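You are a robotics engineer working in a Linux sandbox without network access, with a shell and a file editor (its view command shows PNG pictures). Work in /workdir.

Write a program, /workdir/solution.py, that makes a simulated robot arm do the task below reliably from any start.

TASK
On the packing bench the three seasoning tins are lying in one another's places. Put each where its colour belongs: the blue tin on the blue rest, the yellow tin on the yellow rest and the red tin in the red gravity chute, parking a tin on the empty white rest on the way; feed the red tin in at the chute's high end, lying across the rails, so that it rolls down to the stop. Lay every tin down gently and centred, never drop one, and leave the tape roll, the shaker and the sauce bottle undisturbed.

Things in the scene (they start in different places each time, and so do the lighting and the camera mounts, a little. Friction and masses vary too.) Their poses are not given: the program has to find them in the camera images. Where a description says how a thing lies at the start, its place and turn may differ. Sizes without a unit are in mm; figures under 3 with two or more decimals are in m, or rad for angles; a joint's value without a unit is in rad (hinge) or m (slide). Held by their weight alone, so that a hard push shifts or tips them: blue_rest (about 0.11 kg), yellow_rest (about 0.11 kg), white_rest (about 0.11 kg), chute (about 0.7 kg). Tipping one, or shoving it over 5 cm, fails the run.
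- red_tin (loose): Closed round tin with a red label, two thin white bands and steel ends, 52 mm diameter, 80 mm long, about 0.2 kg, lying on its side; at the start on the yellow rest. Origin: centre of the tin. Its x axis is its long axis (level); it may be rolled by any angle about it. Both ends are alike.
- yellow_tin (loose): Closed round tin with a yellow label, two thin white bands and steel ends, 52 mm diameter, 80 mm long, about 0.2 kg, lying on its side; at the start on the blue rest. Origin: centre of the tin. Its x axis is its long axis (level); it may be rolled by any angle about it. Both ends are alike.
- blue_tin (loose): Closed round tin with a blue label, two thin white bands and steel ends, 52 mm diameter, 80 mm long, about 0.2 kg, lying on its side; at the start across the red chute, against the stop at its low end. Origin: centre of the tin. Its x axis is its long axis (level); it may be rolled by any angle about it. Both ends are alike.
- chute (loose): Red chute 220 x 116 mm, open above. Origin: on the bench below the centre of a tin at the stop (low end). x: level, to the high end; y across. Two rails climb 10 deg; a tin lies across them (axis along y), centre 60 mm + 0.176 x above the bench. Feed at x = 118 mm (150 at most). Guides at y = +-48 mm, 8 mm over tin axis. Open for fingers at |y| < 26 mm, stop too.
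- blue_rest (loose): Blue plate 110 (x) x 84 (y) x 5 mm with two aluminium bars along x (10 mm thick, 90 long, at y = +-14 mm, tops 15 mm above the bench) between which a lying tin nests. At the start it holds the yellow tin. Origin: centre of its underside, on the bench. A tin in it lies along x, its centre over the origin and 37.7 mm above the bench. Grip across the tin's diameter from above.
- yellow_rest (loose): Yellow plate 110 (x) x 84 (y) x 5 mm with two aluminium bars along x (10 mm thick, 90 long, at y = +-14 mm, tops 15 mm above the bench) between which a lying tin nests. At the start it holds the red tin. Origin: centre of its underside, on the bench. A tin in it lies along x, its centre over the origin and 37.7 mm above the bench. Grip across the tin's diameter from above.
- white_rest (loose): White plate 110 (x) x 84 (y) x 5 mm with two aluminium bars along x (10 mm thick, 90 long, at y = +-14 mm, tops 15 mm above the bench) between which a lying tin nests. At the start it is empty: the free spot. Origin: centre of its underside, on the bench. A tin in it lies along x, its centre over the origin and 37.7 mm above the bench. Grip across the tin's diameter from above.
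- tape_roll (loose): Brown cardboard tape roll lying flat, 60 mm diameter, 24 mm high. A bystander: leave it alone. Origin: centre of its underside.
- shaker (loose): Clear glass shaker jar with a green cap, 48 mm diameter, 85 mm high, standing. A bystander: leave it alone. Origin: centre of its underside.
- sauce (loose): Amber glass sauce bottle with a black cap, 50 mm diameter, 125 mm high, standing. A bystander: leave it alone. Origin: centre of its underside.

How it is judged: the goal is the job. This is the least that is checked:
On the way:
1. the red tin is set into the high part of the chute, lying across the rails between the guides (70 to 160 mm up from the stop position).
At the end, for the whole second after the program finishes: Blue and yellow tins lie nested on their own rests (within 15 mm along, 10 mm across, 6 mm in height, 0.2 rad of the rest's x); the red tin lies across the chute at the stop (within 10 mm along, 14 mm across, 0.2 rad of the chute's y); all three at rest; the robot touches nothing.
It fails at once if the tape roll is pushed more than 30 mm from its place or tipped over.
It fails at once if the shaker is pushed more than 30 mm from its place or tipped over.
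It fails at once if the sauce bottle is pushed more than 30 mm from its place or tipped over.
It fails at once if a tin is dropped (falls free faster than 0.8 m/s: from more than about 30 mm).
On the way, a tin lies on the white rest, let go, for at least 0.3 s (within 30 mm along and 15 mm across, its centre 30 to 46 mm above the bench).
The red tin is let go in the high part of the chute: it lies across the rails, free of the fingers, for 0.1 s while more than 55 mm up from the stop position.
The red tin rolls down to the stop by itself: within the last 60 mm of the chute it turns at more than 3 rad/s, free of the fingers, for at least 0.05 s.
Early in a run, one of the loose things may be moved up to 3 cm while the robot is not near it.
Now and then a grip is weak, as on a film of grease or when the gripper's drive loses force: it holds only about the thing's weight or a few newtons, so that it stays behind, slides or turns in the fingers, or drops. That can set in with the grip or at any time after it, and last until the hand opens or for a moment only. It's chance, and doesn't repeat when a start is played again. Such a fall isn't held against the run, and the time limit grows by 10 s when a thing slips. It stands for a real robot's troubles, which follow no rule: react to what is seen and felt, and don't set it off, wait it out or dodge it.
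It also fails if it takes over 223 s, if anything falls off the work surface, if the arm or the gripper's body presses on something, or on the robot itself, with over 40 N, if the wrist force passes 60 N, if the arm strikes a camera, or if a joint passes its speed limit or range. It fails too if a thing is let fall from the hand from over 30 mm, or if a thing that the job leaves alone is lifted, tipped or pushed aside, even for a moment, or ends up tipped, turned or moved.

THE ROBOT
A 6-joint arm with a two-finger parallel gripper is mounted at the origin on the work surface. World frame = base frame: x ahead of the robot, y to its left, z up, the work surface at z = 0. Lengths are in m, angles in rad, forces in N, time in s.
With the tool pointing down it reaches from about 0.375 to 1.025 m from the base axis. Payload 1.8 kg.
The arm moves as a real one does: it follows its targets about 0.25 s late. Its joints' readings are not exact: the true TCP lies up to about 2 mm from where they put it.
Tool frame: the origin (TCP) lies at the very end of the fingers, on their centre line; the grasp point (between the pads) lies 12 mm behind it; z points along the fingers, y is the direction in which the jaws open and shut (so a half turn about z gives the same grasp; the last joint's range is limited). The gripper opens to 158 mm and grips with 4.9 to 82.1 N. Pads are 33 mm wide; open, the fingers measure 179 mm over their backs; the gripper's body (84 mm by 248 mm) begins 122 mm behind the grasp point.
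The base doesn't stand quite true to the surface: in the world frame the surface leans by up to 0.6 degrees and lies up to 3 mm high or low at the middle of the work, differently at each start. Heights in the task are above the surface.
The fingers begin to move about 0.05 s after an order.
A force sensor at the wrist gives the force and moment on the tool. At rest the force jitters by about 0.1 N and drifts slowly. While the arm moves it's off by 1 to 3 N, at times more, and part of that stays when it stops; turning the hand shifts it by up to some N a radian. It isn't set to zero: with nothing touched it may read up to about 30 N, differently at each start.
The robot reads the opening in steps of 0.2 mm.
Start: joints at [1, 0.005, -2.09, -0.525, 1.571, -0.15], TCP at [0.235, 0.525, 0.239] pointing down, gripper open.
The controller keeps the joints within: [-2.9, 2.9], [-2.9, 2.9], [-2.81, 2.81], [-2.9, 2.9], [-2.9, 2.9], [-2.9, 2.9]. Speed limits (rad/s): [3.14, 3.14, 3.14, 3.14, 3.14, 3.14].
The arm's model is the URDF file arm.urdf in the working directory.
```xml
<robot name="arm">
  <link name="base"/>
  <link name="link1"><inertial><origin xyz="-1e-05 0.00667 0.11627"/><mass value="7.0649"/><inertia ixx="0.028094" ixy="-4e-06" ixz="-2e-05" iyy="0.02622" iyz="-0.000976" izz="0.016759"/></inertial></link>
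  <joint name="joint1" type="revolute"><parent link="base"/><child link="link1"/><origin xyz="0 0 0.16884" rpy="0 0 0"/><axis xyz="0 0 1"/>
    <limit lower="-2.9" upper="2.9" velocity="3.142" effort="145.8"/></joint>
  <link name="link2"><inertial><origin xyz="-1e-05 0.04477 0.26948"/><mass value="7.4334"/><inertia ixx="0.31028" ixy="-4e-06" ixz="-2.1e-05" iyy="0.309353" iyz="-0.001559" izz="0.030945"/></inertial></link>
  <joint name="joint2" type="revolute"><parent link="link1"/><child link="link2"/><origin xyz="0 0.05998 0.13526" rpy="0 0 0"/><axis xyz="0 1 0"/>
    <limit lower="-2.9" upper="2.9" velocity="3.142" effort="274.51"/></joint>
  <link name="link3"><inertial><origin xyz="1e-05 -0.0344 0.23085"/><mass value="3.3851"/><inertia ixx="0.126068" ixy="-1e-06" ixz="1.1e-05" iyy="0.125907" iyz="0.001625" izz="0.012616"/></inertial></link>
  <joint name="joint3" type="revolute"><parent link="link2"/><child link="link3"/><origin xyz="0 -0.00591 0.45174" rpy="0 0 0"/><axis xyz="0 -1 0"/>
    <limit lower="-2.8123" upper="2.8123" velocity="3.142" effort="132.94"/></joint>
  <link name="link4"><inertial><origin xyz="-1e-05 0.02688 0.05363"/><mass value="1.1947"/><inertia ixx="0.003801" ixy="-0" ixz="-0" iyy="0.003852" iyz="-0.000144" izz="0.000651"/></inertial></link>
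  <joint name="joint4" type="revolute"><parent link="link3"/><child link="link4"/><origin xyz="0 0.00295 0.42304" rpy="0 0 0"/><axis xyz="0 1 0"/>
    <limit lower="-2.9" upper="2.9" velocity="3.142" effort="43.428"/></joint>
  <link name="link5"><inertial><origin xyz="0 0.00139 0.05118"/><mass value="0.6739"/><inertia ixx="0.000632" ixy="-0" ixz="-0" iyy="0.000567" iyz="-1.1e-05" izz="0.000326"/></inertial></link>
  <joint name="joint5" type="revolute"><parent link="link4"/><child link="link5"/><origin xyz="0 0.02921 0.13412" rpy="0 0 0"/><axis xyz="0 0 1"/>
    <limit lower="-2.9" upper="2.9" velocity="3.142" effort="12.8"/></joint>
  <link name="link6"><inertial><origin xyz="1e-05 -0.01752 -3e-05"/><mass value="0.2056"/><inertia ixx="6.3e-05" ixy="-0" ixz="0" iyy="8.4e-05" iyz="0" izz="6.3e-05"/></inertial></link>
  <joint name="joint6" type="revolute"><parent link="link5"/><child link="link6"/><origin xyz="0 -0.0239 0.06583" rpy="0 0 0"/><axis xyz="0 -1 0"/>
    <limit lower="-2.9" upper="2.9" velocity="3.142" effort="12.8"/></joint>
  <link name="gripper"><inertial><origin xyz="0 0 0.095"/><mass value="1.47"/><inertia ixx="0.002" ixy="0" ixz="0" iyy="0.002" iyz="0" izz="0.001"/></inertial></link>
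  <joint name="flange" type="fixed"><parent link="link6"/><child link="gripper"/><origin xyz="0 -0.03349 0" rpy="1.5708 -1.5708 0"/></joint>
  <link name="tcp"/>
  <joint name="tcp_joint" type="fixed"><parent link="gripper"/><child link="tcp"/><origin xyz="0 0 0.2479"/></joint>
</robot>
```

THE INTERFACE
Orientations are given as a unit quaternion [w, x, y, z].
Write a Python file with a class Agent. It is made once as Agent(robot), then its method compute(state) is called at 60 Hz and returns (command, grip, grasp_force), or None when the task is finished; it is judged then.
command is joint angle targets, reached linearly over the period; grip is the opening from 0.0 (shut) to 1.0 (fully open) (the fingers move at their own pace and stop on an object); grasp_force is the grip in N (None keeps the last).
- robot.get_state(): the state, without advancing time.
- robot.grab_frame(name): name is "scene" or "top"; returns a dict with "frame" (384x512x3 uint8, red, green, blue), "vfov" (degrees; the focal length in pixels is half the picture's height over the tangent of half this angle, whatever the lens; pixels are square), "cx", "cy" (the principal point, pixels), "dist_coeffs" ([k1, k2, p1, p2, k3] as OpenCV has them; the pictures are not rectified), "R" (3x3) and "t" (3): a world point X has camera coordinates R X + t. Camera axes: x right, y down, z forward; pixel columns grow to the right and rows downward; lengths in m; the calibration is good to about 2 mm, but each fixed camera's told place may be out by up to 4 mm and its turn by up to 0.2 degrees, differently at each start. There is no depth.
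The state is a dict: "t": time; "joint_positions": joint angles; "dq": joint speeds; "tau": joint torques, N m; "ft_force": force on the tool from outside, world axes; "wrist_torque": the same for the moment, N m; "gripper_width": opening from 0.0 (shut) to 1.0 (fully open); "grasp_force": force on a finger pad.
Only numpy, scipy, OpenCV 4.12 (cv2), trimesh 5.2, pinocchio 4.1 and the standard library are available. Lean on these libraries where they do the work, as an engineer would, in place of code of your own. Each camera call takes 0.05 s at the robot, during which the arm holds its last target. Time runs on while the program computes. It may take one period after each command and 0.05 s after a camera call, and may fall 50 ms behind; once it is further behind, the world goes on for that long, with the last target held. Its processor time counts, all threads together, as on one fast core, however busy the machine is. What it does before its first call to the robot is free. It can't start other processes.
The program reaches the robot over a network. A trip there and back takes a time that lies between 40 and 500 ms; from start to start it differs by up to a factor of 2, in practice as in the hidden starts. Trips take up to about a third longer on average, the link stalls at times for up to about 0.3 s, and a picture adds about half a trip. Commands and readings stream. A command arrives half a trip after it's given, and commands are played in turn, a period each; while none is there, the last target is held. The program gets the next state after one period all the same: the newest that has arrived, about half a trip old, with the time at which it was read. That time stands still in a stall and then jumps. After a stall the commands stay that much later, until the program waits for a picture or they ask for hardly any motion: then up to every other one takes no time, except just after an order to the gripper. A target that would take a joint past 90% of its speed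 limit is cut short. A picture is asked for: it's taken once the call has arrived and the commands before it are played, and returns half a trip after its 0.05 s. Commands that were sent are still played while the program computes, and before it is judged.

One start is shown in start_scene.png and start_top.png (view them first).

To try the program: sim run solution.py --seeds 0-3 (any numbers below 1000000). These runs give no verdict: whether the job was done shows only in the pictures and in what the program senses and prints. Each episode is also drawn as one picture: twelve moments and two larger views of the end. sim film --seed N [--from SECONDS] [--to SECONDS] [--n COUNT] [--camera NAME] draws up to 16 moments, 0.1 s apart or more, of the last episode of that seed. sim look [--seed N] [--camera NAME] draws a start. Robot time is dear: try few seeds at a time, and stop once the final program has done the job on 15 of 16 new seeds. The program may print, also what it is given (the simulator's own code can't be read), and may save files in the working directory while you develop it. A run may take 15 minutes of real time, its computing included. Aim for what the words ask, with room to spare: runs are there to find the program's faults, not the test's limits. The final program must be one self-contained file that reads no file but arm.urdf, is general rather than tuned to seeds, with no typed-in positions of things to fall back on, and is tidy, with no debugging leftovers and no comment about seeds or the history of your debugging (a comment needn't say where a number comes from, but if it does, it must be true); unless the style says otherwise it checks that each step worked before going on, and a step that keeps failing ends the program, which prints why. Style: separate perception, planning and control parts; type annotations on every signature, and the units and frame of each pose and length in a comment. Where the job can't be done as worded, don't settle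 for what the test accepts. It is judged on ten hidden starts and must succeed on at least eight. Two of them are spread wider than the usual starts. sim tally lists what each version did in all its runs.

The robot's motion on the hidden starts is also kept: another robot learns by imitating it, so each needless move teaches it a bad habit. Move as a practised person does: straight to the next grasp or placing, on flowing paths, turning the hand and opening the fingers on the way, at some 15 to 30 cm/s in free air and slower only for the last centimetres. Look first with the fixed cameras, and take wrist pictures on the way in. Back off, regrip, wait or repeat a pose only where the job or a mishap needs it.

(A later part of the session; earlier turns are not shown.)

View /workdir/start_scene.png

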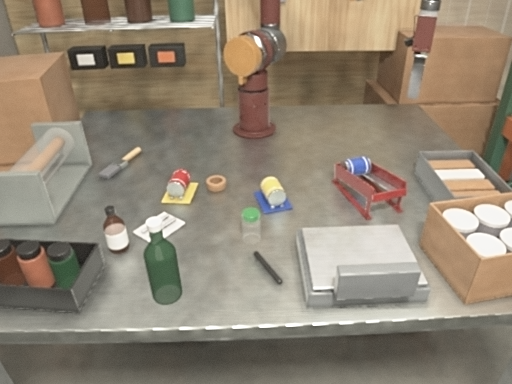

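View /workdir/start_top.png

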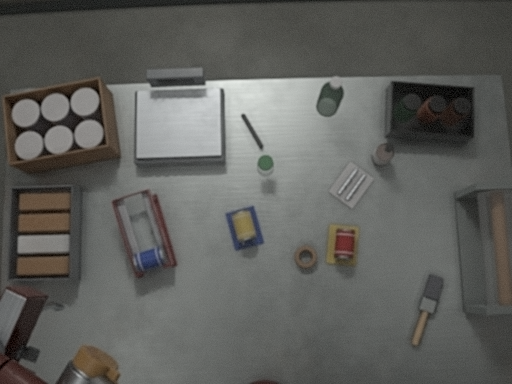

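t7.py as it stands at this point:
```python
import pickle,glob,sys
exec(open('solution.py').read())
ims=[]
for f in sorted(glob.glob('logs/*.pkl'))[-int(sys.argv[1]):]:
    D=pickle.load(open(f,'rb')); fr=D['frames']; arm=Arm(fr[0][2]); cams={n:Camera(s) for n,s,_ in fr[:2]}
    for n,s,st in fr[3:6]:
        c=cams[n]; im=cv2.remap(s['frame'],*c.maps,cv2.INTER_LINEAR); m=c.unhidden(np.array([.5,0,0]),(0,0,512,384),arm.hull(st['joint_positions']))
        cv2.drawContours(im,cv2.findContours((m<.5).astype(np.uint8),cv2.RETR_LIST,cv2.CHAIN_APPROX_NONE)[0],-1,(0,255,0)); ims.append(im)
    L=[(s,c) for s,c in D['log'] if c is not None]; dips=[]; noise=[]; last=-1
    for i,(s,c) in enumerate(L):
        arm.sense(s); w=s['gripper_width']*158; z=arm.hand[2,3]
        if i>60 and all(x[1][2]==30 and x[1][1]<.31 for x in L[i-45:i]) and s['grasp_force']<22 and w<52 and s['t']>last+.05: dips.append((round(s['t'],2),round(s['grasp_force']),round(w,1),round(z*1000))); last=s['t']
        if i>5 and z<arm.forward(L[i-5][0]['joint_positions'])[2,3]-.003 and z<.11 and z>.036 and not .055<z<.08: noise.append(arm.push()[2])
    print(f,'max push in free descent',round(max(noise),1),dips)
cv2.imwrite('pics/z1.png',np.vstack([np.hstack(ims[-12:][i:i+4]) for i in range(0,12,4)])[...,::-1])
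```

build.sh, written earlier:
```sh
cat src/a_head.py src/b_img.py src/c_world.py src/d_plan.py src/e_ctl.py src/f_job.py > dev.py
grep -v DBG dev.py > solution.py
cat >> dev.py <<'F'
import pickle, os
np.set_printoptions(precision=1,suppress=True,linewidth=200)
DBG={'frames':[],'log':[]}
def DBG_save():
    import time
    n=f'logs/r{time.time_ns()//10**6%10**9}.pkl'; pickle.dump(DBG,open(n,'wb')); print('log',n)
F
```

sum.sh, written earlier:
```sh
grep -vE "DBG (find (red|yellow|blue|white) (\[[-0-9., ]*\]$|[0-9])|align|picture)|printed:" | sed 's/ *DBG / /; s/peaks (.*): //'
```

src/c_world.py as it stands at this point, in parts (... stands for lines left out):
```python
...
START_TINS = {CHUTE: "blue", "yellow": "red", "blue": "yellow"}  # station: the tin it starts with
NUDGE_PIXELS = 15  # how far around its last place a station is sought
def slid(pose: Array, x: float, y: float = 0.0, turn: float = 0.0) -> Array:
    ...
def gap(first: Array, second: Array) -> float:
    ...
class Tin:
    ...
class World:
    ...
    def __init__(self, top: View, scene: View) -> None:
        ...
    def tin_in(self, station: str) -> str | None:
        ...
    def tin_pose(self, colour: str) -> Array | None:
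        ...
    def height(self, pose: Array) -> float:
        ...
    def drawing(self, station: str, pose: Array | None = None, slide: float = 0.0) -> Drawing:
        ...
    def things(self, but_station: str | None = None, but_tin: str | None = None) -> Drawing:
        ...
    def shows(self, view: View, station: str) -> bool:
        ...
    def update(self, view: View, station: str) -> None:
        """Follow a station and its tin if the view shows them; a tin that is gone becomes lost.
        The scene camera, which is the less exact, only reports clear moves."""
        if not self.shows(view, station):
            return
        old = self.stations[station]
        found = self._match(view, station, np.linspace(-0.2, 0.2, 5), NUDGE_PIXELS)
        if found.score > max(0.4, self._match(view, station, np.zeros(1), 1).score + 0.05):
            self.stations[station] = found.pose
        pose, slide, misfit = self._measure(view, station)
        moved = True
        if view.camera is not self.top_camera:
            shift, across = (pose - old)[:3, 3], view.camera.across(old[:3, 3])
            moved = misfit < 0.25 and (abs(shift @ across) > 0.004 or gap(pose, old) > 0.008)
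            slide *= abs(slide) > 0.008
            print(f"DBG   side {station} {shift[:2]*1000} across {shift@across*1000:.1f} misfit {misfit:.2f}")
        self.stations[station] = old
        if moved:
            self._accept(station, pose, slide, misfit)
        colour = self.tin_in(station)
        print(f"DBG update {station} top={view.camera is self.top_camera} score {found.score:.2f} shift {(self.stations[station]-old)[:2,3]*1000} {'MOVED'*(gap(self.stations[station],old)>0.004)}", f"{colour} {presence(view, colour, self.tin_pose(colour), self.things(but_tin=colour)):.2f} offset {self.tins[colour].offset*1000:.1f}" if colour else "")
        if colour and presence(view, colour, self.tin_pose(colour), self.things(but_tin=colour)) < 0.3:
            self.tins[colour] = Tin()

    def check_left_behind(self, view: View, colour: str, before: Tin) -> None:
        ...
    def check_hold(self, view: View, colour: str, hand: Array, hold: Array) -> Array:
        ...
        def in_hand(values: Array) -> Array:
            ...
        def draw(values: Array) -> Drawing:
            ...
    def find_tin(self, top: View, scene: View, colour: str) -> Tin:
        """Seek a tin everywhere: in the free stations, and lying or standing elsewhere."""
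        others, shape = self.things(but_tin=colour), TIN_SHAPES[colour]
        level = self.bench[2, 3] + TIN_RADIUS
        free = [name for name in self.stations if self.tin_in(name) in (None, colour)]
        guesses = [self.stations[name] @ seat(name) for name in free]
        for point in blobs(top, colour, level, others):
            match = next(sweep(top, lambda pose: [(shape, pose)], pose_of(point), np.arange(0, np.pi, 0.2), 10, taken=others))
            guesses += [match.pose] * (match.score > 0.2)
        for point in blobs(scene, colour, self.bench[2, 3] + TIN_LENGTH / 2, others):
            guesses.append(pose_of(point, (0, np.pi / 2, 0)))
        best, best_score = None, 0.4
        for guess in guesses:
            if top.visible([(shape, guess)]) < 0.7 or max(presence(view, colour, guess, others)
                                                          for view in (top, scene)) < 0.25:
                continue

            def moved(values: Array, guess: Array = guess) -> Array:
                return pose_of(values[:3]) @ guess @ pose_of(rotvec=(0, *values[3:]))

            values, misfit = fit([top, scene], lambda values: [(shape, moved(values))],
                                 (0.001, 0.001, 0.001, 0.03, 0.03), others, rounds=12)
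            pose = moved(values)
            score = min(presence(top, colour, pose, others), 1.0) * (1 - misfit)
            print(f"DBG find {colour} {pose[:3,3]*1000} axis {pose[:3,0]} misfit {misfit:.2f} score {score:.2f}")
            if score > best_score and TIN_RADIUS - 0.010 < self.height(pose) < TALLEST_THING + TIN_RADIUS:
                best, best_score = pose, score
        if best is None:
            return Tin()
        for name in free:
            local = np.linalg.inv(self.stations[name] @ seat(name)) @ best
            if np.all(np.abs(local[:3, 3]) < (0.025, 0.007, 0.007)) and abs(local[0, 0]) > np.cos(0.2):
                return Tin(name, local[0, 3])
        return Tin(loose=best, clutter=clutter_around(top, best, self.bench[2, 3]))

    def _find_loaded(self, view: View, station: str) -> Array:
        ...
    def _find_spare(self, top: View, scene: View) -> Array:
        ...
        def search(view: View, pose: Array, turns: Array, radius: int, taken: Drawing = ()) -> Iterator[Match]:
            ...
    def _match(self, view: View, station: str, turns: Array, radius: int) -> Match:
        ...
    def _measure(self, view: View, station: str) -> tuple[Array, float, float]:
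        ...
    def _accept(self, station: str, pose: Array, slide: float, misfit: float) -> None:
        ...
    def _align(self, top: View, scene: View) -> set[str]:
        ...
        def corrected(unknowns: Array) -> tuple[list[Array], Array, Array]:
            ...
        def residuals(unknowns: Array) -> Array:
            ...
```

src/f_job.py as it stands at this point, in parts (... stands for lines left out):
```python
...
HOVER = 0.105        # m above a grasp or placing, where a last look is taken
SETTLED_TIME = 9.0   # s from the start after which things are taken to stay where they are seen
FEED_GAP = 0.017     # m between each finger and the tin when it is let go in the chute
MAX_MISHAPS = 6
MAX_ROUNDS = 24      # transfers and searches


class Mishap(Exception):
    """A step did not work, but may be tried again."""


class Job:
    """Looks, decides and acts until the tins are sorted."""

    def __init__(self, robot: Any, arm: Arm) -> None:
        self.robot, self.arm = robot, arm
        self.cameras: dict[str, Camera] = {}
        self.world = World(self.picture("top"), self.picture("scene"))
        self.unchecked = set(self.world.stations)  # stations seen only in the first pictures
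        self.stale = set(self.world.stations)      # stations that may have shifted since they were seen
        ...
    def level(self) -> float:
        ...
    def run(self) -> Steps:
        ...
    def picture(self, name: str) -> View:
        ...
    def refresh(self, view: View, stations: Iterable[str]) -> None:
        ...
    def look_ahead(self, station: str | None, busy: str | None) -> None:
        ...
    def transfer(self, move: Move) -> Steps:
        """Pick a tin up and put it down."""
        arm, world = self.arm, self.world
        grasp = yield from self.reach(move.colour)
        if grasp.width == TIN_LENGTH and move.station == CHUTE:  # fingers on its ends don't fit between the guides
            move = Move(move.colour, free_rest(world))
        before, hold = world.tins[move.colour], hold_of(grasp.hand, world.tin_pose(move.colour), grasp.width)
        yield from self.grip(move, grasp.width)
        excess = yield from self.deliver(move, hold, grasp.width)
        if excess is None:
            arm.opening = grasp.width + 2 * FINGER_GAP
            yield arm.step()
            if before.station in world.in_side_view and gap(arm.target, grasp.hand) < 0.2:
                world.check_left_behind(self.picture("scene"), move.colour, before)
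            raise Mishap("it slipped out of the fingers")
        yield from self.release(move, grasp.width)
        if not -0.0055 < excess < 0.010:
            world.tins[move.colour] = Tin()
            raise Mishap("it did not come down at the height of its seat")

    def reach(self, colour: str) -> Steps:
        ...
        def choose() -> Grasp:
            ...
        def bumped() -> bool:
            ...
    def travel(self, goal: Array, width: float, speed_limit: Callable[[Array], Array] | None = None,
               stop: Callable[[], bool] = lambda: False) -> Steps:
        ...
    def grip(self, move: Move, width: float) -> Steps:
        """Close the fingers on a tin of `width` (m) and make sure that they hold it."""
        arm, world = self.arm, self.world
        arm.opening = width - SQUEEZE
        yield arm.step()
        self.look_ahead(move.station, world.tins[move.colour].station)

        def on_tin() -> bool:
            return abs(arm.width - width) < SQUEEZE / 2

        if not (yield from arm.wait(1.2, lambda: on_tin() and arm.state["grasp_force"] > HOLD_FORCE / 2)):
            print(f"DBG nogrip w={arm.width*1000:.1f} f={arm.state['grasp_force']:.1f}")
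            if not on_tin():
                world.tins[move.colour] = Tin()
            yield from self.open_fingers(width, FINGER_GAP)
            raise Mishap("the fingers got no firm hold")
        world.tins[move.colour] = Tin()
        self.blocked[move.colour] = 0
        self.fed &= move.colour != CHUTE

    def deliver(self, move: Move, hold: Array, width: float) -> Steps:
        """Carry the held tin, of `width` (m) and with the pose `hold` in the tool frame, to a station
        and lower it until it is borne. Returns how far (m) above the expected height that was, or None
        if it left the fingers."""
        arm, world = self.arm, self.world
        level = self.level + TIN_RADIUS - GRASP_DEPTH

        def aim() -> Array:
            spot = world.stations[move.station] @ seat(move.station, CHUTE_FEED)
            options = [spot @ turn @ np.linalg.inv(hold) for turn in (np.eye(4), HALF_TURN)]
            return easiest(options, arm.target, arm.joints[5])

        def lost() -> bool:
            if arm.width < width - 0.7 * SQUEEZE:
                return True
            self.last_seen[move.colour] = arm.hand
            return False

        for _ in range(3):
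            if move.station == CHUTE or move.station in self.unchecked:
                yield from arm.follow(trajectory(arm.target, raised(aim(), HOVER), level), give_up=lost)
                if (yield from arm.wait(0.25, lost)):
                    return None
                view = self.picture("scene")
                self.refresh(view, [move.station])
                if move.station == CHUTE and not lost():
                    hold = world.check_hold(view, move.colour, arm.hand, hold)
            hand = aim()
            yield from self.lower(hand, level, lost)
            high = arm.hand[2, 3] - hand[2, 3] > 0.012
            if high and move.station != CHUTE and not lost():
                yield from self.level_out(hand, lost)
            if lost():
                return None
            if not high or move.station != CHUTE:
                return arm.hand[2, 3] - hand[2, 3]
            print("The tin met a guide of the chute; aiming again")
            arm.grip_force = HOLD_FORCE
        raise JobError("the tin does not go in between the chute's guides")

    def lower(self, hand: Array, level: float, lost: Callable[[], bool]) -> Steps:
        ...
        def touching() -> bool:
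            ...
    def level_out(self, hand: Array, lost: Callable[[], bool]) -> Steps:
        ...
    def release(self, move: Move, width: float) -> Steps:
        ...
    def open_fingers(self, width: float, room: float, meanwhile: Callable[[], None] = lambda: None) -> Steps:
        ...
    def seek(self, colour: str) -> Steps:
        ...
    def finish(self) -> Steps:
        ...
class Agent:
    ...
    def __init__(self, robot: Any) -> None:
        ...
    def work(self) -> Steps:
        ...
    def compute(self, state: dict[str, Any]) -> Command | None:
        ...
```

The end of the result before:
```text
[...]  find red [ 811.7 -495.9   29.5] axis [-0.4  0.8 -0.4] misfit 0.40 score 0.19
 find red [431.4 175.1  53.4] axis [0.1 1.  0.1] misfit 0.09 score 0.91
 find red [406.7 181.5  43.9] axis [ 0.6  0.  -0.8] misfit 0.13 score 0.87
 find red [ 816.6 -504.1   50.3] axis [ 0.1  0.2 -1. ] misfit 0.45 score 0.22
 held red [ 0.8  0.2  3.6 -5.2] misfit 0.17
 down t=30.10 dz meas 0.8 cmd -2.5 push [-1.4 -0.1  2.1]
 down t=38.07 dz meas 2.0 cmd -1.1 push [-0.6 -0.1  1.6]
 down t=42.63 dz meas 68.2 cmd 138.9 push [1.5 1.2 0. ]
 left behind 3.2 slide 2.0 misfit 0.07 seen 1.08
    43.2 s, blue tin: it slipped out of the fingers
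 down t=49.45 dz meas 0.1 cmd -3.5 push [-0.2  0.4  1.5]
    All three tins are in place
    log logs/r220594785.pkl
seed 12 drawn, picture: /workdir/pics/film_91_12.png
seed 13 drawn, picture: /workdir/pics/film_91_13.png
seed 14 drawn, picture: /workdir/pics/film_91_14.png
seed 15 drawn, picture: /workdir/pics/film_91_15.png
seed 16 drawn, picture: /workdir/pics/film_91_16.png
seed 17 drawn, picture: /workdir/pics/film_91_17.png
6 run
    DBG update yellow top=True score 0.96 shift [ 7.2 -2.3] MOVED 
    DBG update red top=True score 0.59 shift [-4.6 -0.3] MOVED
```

```bash
cd /workdir; python t7.py 6 | cut -c1-330; python -c "
import cv2,numpy as np
I=[cv2.imread(f'pics/film_91_{s}.png')[675:] for s in range(12,18)]
cv2.imwrite('pics/z2.png',cv2.resize(np.vstack([np.hstack(I[i:i+2]) for i in (0,2,4)]),None,fx=.83,fy=.83,interpolation=cv2.INTER_AREA))"
```

View /workdir/pics/z2.png

View /workdir/pics/film_91_12.png

```text
logs/r220493078.pkl max push in free descent 21.4 []
logs/r220507010.pkl max push in free descent 1.5 [(7.68, 0, 47.2, 161)]
logs/r220508596.pkl max push in free descent 1.8 []
logs/r220509394.pkl max push in free descent 1.5 [(34.48, 18, 51.6, 24), (34.54, 10, 51.8, 24), (34.59, 10, 51.8, 24), (34.65, 10, 51.8, 24), (34.7, 10, 51.8, 24), (34.77, 10, 51.8, 24), (34.83, 10, 51.8, 24), (34.9, 10, 51.8, 24), (34.95, 10, 51.8, 26), (35.01, 10, 51.8, 31), (35.06, 10, 51.1, 37), (35.12, 0, 48.3, 49), (35.19,
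logs/r220567090.pkl max push in free descent 0.9 [(16.47, 0, 47.9, 165), (16.53, 0, 47.2, 165), (16.6, 0, 47.2, 166)]
logs/r220594785.pkl max push in free descent 1.4 [(42.36, 15, 51.8, 28), (42.42, 16, 50.9, 39), (42.48, 0, 48.3, 50), (42.54, 0, 47.4, 65), (42.59, 0, 47.2, 79)]
```

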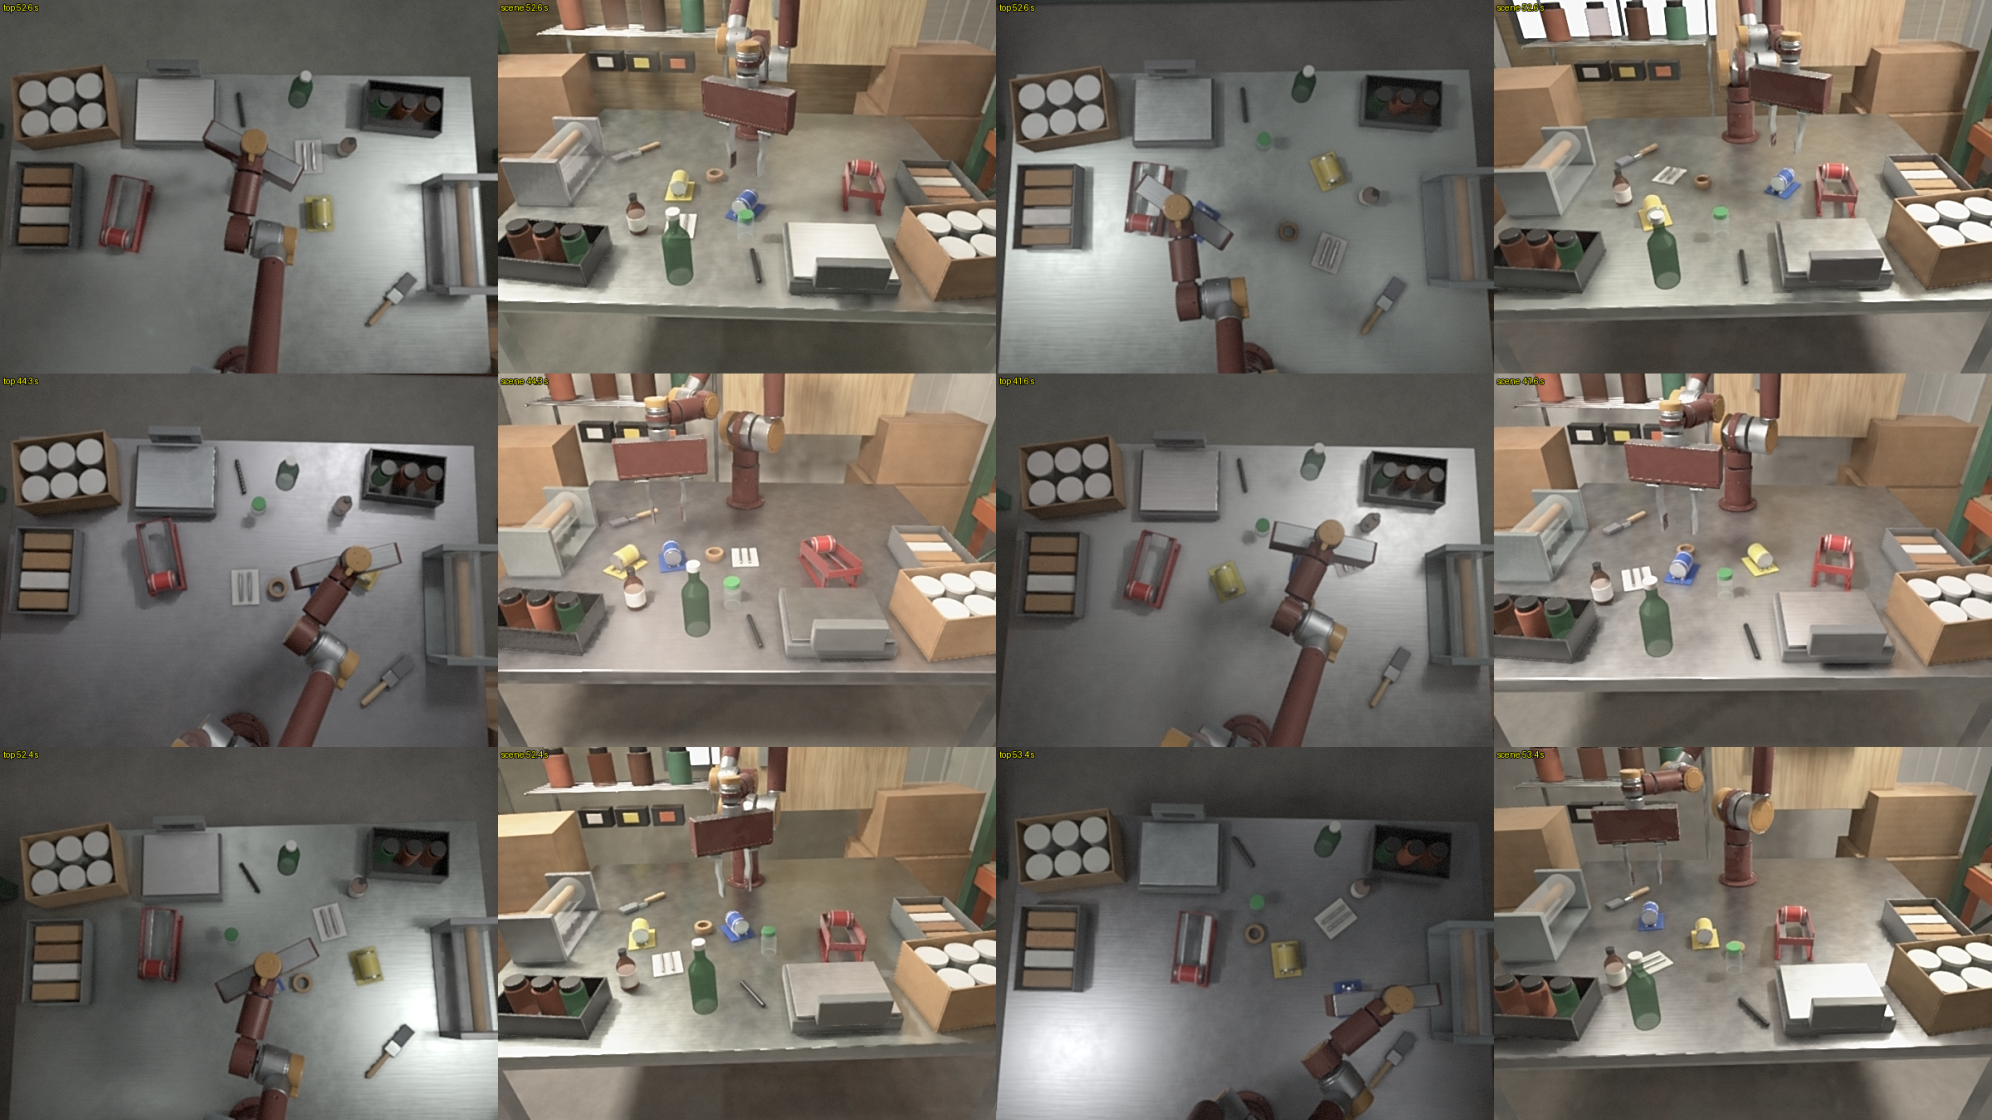

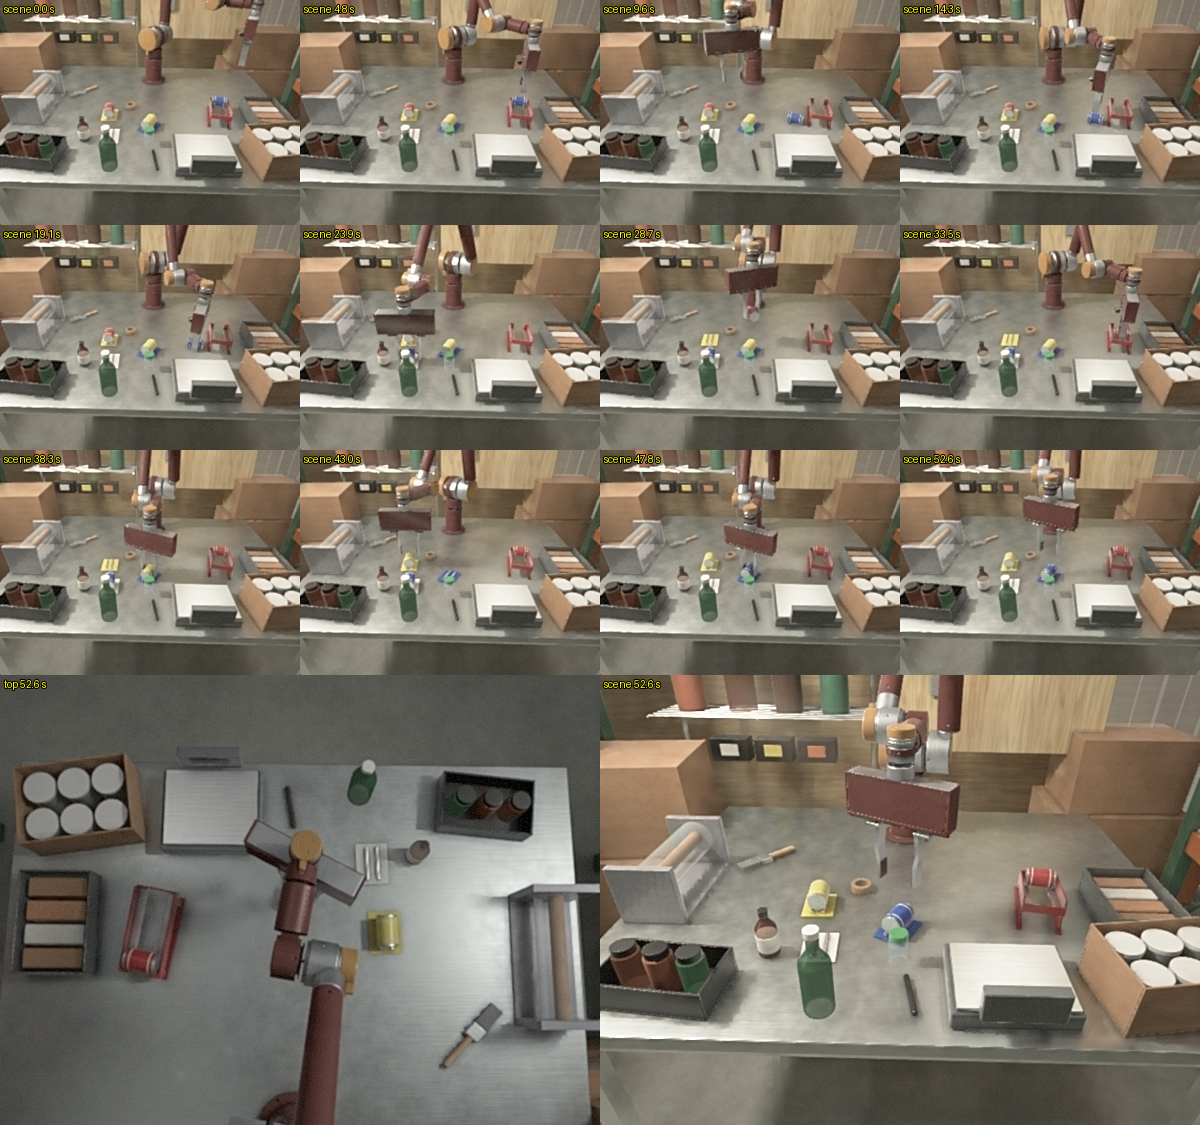

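```bash
cd /workdir; awk '/^seed 14: /,/^seed 15: /' o.txt | grep -vE "find|white \["; awk '/^seed 16: /,/^seed 17: /' o.txt | grep -vE "find|white \[" | tail -32; python plot.py logs/r220509394.pkl 35 43; cp pics/plot.png pics/p2.png; python plot.py logs/r220567090.pkl 36 44; python -c "
import cv2,numpy as np
cv2.imwrite('pics/plot.png',np.vstack([cv2.imread('pics/p2.png'),cv2.imread('pics/plot.png')])[:,:,:])"
```

View /workdir/pics/plot.png

```text
seed 14: ran (44.25 s, 1.43 s of it while the program computed)
  peaks (forces smoothed over 0.04 s; joint_speed as a share of its limit): {'wrist_N': 19.95, 'joint_speed': 0.56}
  printed:
    DBG picture top t=0.33
    DBG picture scene t=0.78
    DBG align [ True  True  True  True] [-1.1 -1.6 -1.  -0.8 -0.9 -0.8 -0.7 -0.8] [-0.1  0.3 -0.4] 0.7105872678528158
    DROP 4 96
    DBG picture scene t=4.21
    DBG   side red [-0.5 -1.2] across -1.3 misfit 0.08
    DBG update red top=False score 0.91 shift [0. 0.]  blue 1.17 offset -2.7
    DBG picture top t=5.97
    DBG update blue top=True score 0.75 shift [-0.1 -0.1]  yellow 1.16 offset -0.3
    DBG update white top=True score 0.61 shift [-0.2 -0.2]  
    DBG update yellow top=True score 0.80 shift [0. 0.]  red 1.15 offset 3.5
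    DBG down t=9.86 dz meas 1.6 cmd -1.7 push [-0.5 -0.2  1.6]
    DBG picture top t=10.57
    DBG update blue top=True score 0.75 shift [ 0.1 -0. ]  yellow 1.19 offset -0.4
    DBG update red top=True score 0.79 shift [-1.9 -0.3]  
    DBG update yellow top=True score 0.80 shift [0.1 0. ]  red 1.14 offset 3.5
    DBG picture scene t=18.23
    DBG   side red [-0.4 -1.8] across -1.8 misfit 0.10
    DBG update red top=False score 0.92 shift [0. 0.]  
    DBG held red [ 1.9 -4.9  3.3 -6.6] misfit 0.08
    DBG down t=21.18 dz meas -2.2 cmd -5.5 push [-0.8 -0.6  1.6]
    DBG picture scene t=25.91
    DBG   side red [-2.4 -0.8] across -1.4 misfit 0.08
    DBG update red top=False score 0.94 shift [0. 0.]  red 1.03 offset 0.0
    DBG update white top=False score 0.90 shift [0. 0.]  blue 1.12 offset 0.0
    DBG   side yellow [0.4 0.1] across -0.1 misfit 0.23
    DBG update yellow top=False score 0.77 shift [0. 0.]  
    DBG down t=29.98 dz meas 2.6 cmd -1.0 push [-0.2  0.4  1.6]
    DBG picture top t=30.65
    DBG update blue top=True score 0.93 shift [-0.8  0.3]  
    DBG update red top=True score 0.87 shift [-0.4  0.4]  red 1.29 offset 1.6
    DBG update white top=True score 0.91 shift [ 0.  -0.1]  blue 1.11 offset -5.3
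    DBG down t=35.32 dz meas 74.8 cmd 138.3 push [-0.1  1.7 -0.5]
    DBG picture scene t=35.95
    DBG left behind 0.1 slide 1.9 misfit 0.14 seen 1.10
    36.0 s, blue tin: it slipped out of the fingers
    DBG down t=40.76 dz meas 8.0 cmd 1.6 push [ 0.1 -0.2  5. ]
    DBG picture scene t=42.70
    DBG   side blue [ 4.2 -1.1] across -1.9 misfit 0.05
    DBG update blue top=False score 0.90 shift [0. 0.]  blue 0.99 offset 0.0
    DBG   side yellow [ 0.6 -1.2] across -1.3 misfit 0.18
    DBG update yellow top=False score 0.86 shift [0. 0.]  yellow 1.08 offset 0.0
    All three tins are in place
    log logs/r220509394.pkl
seed 15: ran (41.63 s, 1.69 s of it while the program computed)
    DBG update blue top=True score 0.80 shift [-0.1  0.6]  yellow 1.18 offset -0.5
    DBG update red top=True score 0.89 shift [-2.6  0.3]  
    DBG update yellow top=True score 0.55 shift [-0.7  0.7]  red 1.21 offset -0.7
    16.6 s, red tin: it slipped out of the fingers
    DBG picture top t=18.69
    DBG picture scene t=19.18
    DBG update blue top=True score 0.80 shift [ 0.  -0.6]  yellow 1.22 offset -0.3
    DBG update white top=True score 0.94 shift [ 0.6 -2.4]  blue 1.15 offset -1.2
    DBG update yellow top=True score 0.92 shift [1.  0.3]  
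    DBG picture top t=20.15
    DBG picture scene t=20.70
    DBG update blue top=True score 0.79 shift [-0.  -0.1]  yellow 1.19 offset -0.4
    DBG update white top=True score 0.94 shift [ 0.  -0.1]  blue 1.15 offset -1.4
    DBG update yellow top=True score 0.92 shift [-0.3  0. ]  
    DBG picture scene t=31.10
    DBG   side red [ 0.  -0.3] across -0.3 misfit 0.17
    DBG update red top=False score 0.89 shift [0. 0.]  
    DBG held red [  0.8   3.6   2.3 -45.1] misfit 0.13
    DBG down t=33.98 dz meas -2.2 cmd -5.1 push [-1.   0.1  2.1]
    DBG down t=41.22 dz meas 6.8 cmd 1.4 push [-1.5  1.   2.3]
    DBG picture top t=44.58
    DBG update blue top=True score 0.94 shift [0.5 0.4]  
    DBG update red top=True score 0.90 shift [1.3 0.6]  red 1.35 offset 1.8
    DBG down t=48.58 dz meas -0.3 cmd -3.3 push [ 0.1 -0.4  1.6]
    DBG picture scene t=50.80
    DBG   side blue [5.1 0.7] across 0.6 misfit 0.07
    DBG update blue top=False score 0.94 shift [0. 0.]  blue 1.11 offset 0.0
    DBG   side yellow [ 2.9 -1.2] across -2.0 misfit 0.10
    DBG update yellow top=False score 0.93 shift [0. 0.]  yellow 1.00 offset 0.0
    All three tins are in place
    log logs/r220567090.pkl
seed 17: ran (53.37 s, 1.67 s of it while the program computed)
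```

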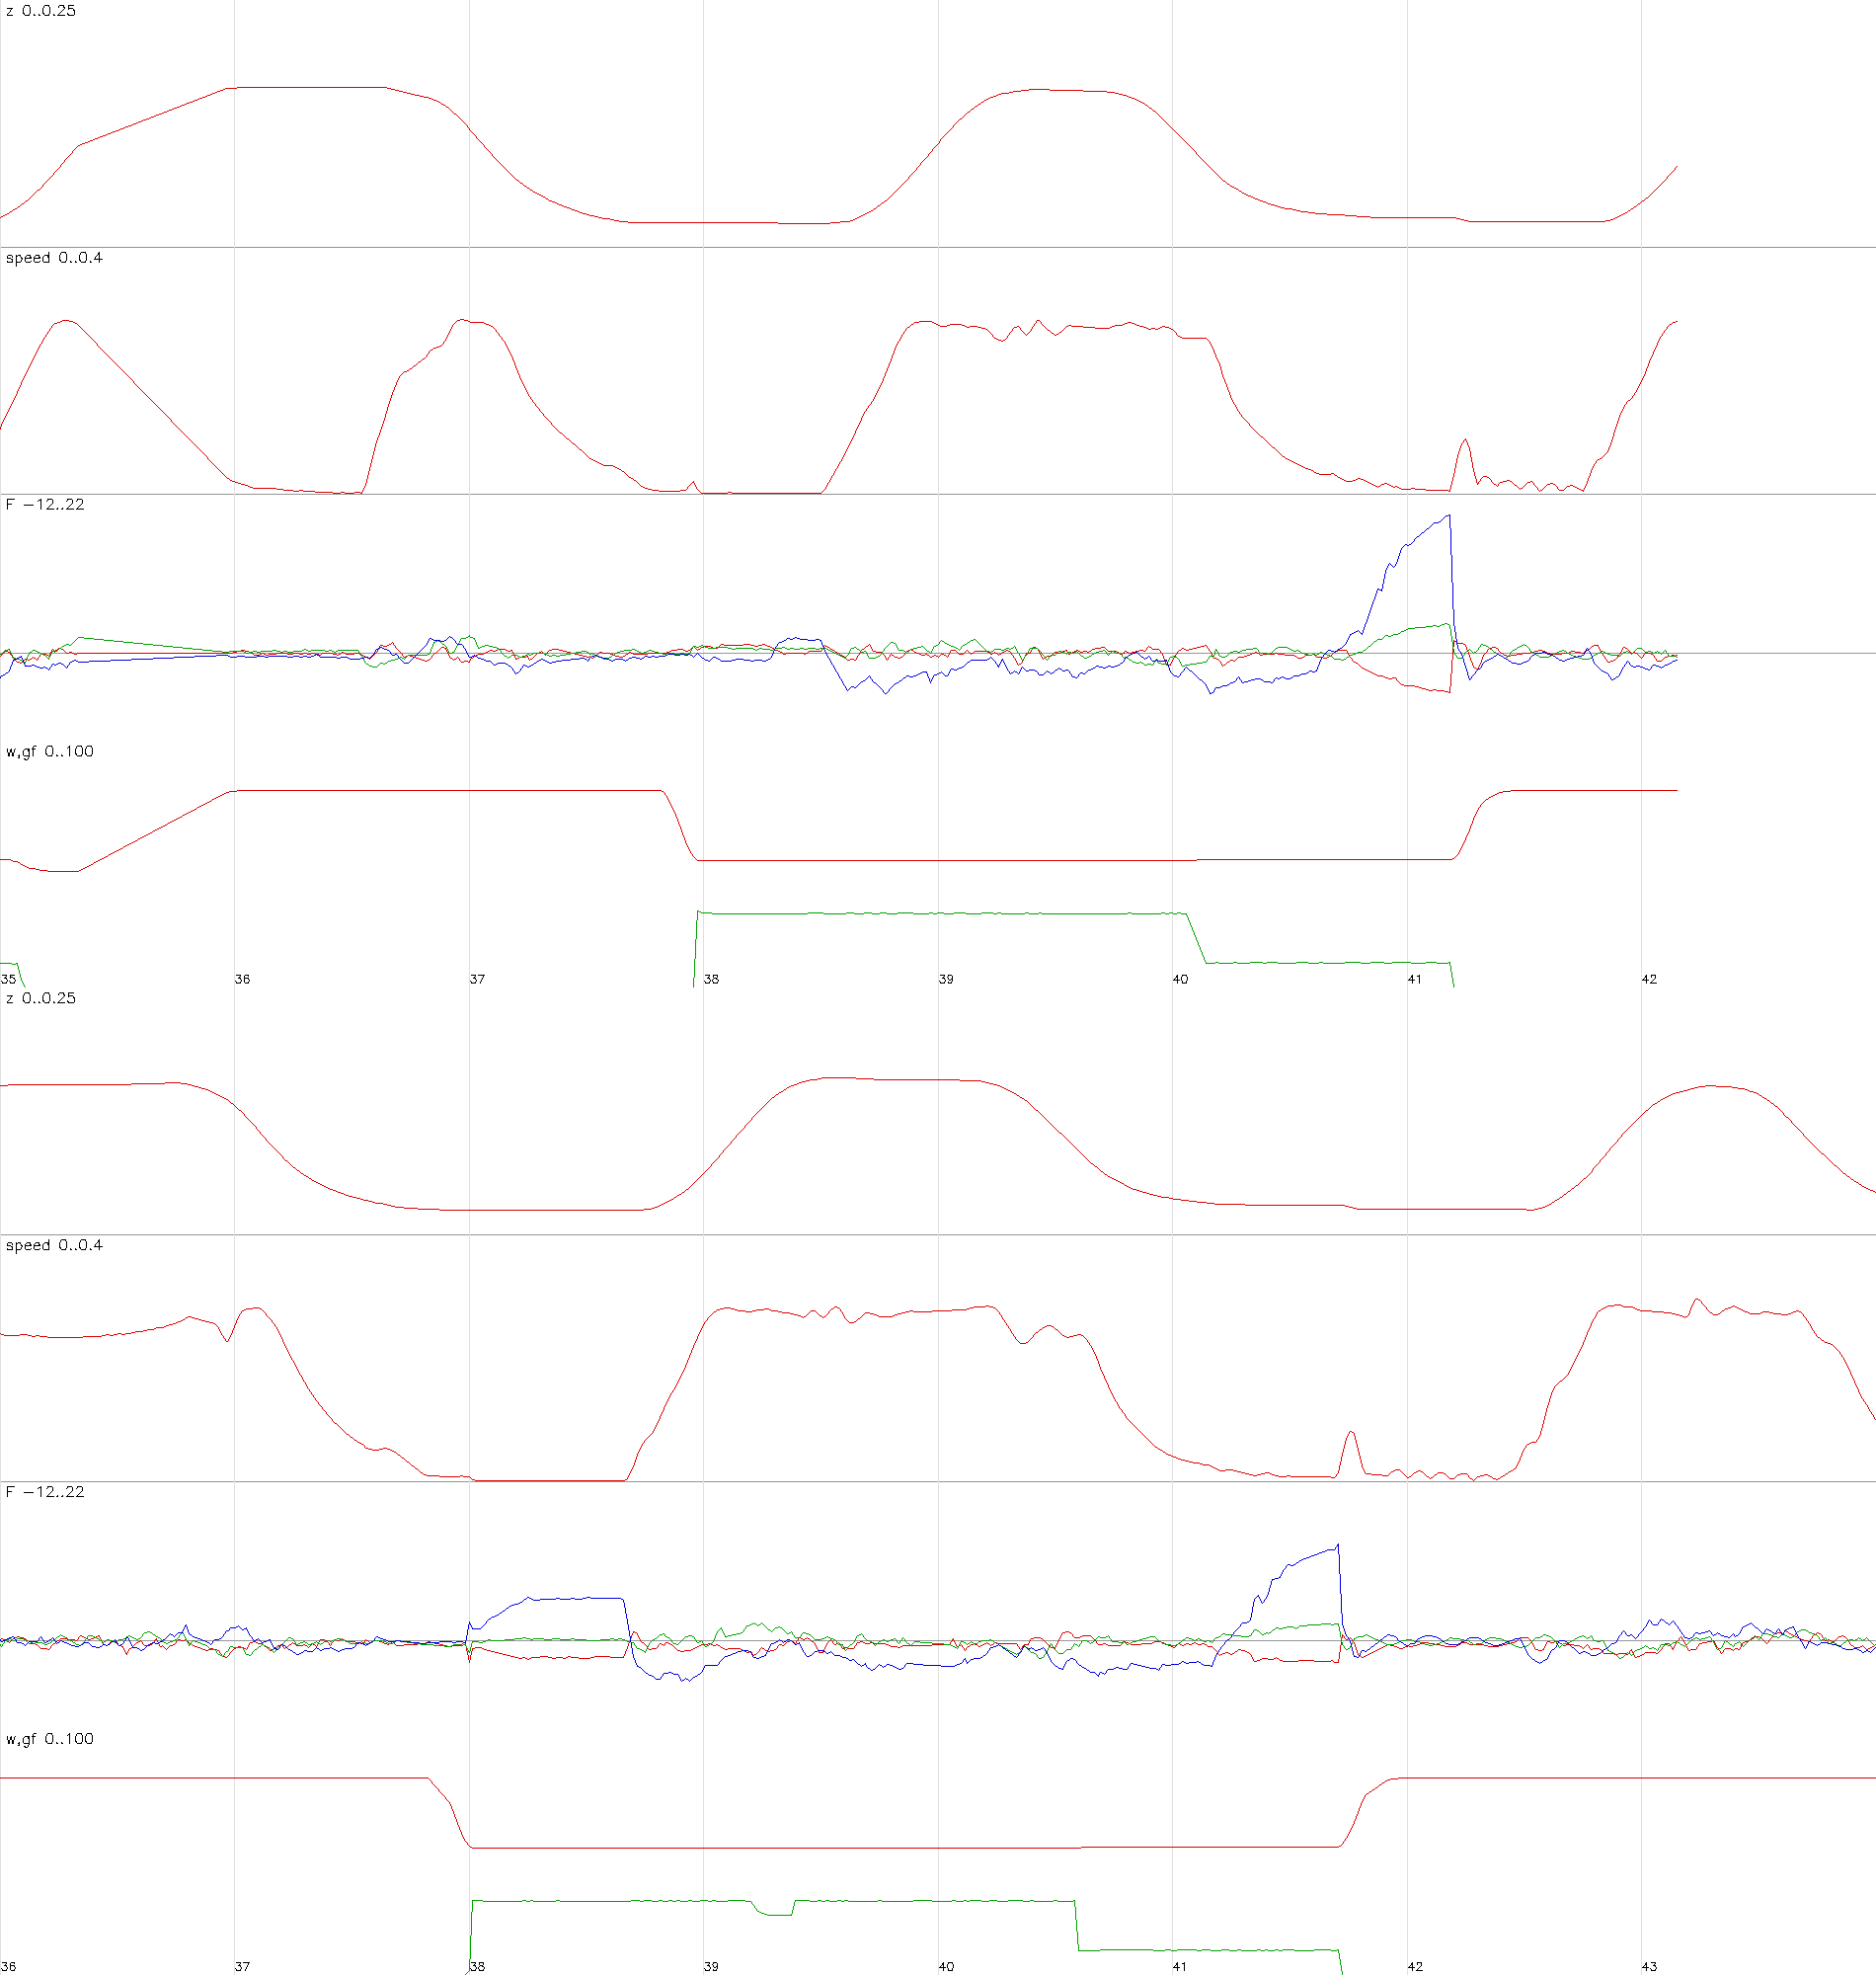

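```bash
cd /workdir; python - <<'E'
def rep(s,a,b):
    assert a in s,a
    return s.replace(a,b)
s=open('src/c_world.py').read()
s=rep(s,"self.things(but_tin=colour)) < 0.3:","self.things(but_tin=colour)) < (0.65 if from_above else 0.4):")
s=rep(s,"        old = self.stations[station]\n","        old, from_above = self.stations[station], view.camera is self.top_camera\n")
s=rep(s,"if view.camera is not self.top_camera:","if not from_above:")
s=rep(s,"score = min(presence(top, colour, pose, others), 1.0) * (1 - misfit)","standing = abs(pose[2, 0]) > 0.5  # much the rarer way to land\n            score = min(presence(top, colour, pose, others), 1.0) * (1 - misfit) - 0.1 * standing")
open('src/c_world.py','w').write(s)
s=open('src/f_job.py').read()
s=rep(s,'''

class Job:''','''

class Askew(Exception):
    """The tin is held in a way that will not fit into the chute."""


class Job:''')
s=rep(s,'''        excess = yield from self.deliver(move, hold, grasp.width)
''','''        try:
            excess = yield from self.deliver(move, hold, grasp.width)
        except Askew as reason:
            print(f"{arm.state['t']:.1f} s, {move.colour} tin: {reason}; putting it on a rest to grip it anew")
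            move = Move(move.colour, free_rest(world))
            excess = yield from self.deliver(move, hold, grasp.width)
''')
s=rep(s,'''        if not (yield from arm.wait(1.2, lambda: on_tin() and arm.state["grasp_force"] > HOLD_FORCE / 2)):
''','''        yield from arm.wait(1.5, lambda: arm.width < width + SQUEEZE / 2)
        if not (yield from arm.wait(0.4, lambda: on_tin() and arm.state["grasp_force"] > HOLD_FORCE / 2)):
''')
s=rep(s,"        for _ in range(3):\n            if move.station == CHUTE or","        for _ in range(2):\n            if move.station == CHUTE or")
s=rep(s,'''arm.hand, hold)
''','''arm.hand, hold)
                    if abs(hold[2, 0]) > np.sin(0.45):
                        raise Askew("it hangs aslant in the fingers")
''')
s=rep(s,'''            print("The tin met a guide of the chute; aiming again")
''','')
s=rep(s,'''raise JobError("the tin does not go in between the chute's guides")''','''raise Askew("it keeps meeting the chute's guides")''')
open('src/f_job.py','w').write(s)
E
sh build.sh; cp dev.py stand.py; cat >> stand.py <<'E'
_run=Job.run
def run(self):
    arm,w=self.arm,self.world; mode=int(abs(arm.forces[0][0])*1e3)%2 if MODE is None else MODE
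    tin=w.tin_pose('red'); tin=tin if tin[0,0]>0 else tin@HALF_TURN
    tilt=np.pi/4 if mode==0 else 0
    hand=tin@pose_of(rotvec=(0,tilt,0))@UPSIDE_DOWN@pose_of((0,0,.012))
    hand=easiest((hand,hand@HALF_TURN),arm.target,arm.joints[5])
    yield from self.travel(hand,.052,slowing(.03)); yield from arm.wait(.3); arm.opening=.047; yield from arm.wait(1)
    rel=np.linalg.inv(hand)@tin
    goal=pose_of((.40,-.03,w.bench[2,3]+(.04 if mode==0 else .026)),(0,0,.3))@pose_of(rotvec=(0,-2*tilt,0))
    yield from self.lower(goal@np.linalg.inv(rel),self.level+.02,lambda:False)
    yield from self.open_fingers(.052,.014); w.tins['red']=Tin(); self.last_seen['red']=goal; self.blocked['red']=mode
    if mode==0:
        up=pose_of(arm.target[:3,3]+(0,0,.17))@pose_of(rotvec=(0,0,np.arctan2(arm.target[1,1],arm.target[0,1])+np.pi/2))@UPSIDE_DOWN
        yield from arm.follow(trajectory(arm.target,up,self.level))
    yield from _run(self)
Job.run=run
E
(cat stand.py; echo MODE=0) > s0.py; (cat stand.py; echo MODE=1) > s1.py; sim run s0.py --seeds 6 | grep -vE "DBG +(update|side|white)" | sh sum.sh;  sim run s1.py --seeds 9 | grep -vE "DBG +(update|side|white)" | sh sum.sh
```

```text
seed 6: ran (10.3 s, 0.98 s of it while the program computed)
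  {'wrist_N': 5.38, 'joint_speed': 0.38}
    Stopped: the arm cannot follow its path at [ 0.4 -0.1  0.2]
    log logs/r220925574.pkl
seed 6 drawn, picture: /workdir/pics/film_92_6.png
1 run
seed 9: ran (53.43 s, 1.7 s of it while the program computed)
  {'wrist_N': 20.6, 'joint_speed': 0.58}
 down t=9.56 dz meas 5.2 cmd 1.7 push [-0.1 -0.2  2.4]
 find red [402.9 -29.5  26.8] axis [ 1.   0.2 -0. ] misfit 0.04 score 0.96
 find red [400.  -36.4  51.5] axis [ 0.  0. -1.] misfit 0.59 score 0.31
 find red [ 818.7 -500.3   52.7] axis [ 0.   0.2 -1. ] misfit 0.42 score 0.14
 find red [403.2 -29.3  27. ] axis [1.  0.2 0. ] misfit 0.04 score 0.96
 find red [400.2 -36.6  50. ] axis [ 0.   0.1 -1. ] misfit 0.58 score 0.32
 find red [ 817.9 -500.6   51.5] axis [ 0.1  0.2 -1. ] misfit 0.43 score 0.14
 down t=24.62 dz meas 5.8 cmd 1.6 push [-0.6  0.6  2.2]
 down t=32.41 dz meas 2.8 cmd 0.1 push [-0.9 -0.1  2.3]
 down t=40.92 dz meas -1.0 cmd -3.7 push [-0.6 -0.1  2.1]
 held red [  2.5  -5.3   2.7 170.8] misfit 0.21
 down t=50.28 dz meas 4.5 cmd 1.4 push [-0.5  0.1  1.8]
    All three tins are in place
    log logs/r221011634.pkl
seed 9 drawn, picture: /workdir/pics/film_93_9.png
1 run
```

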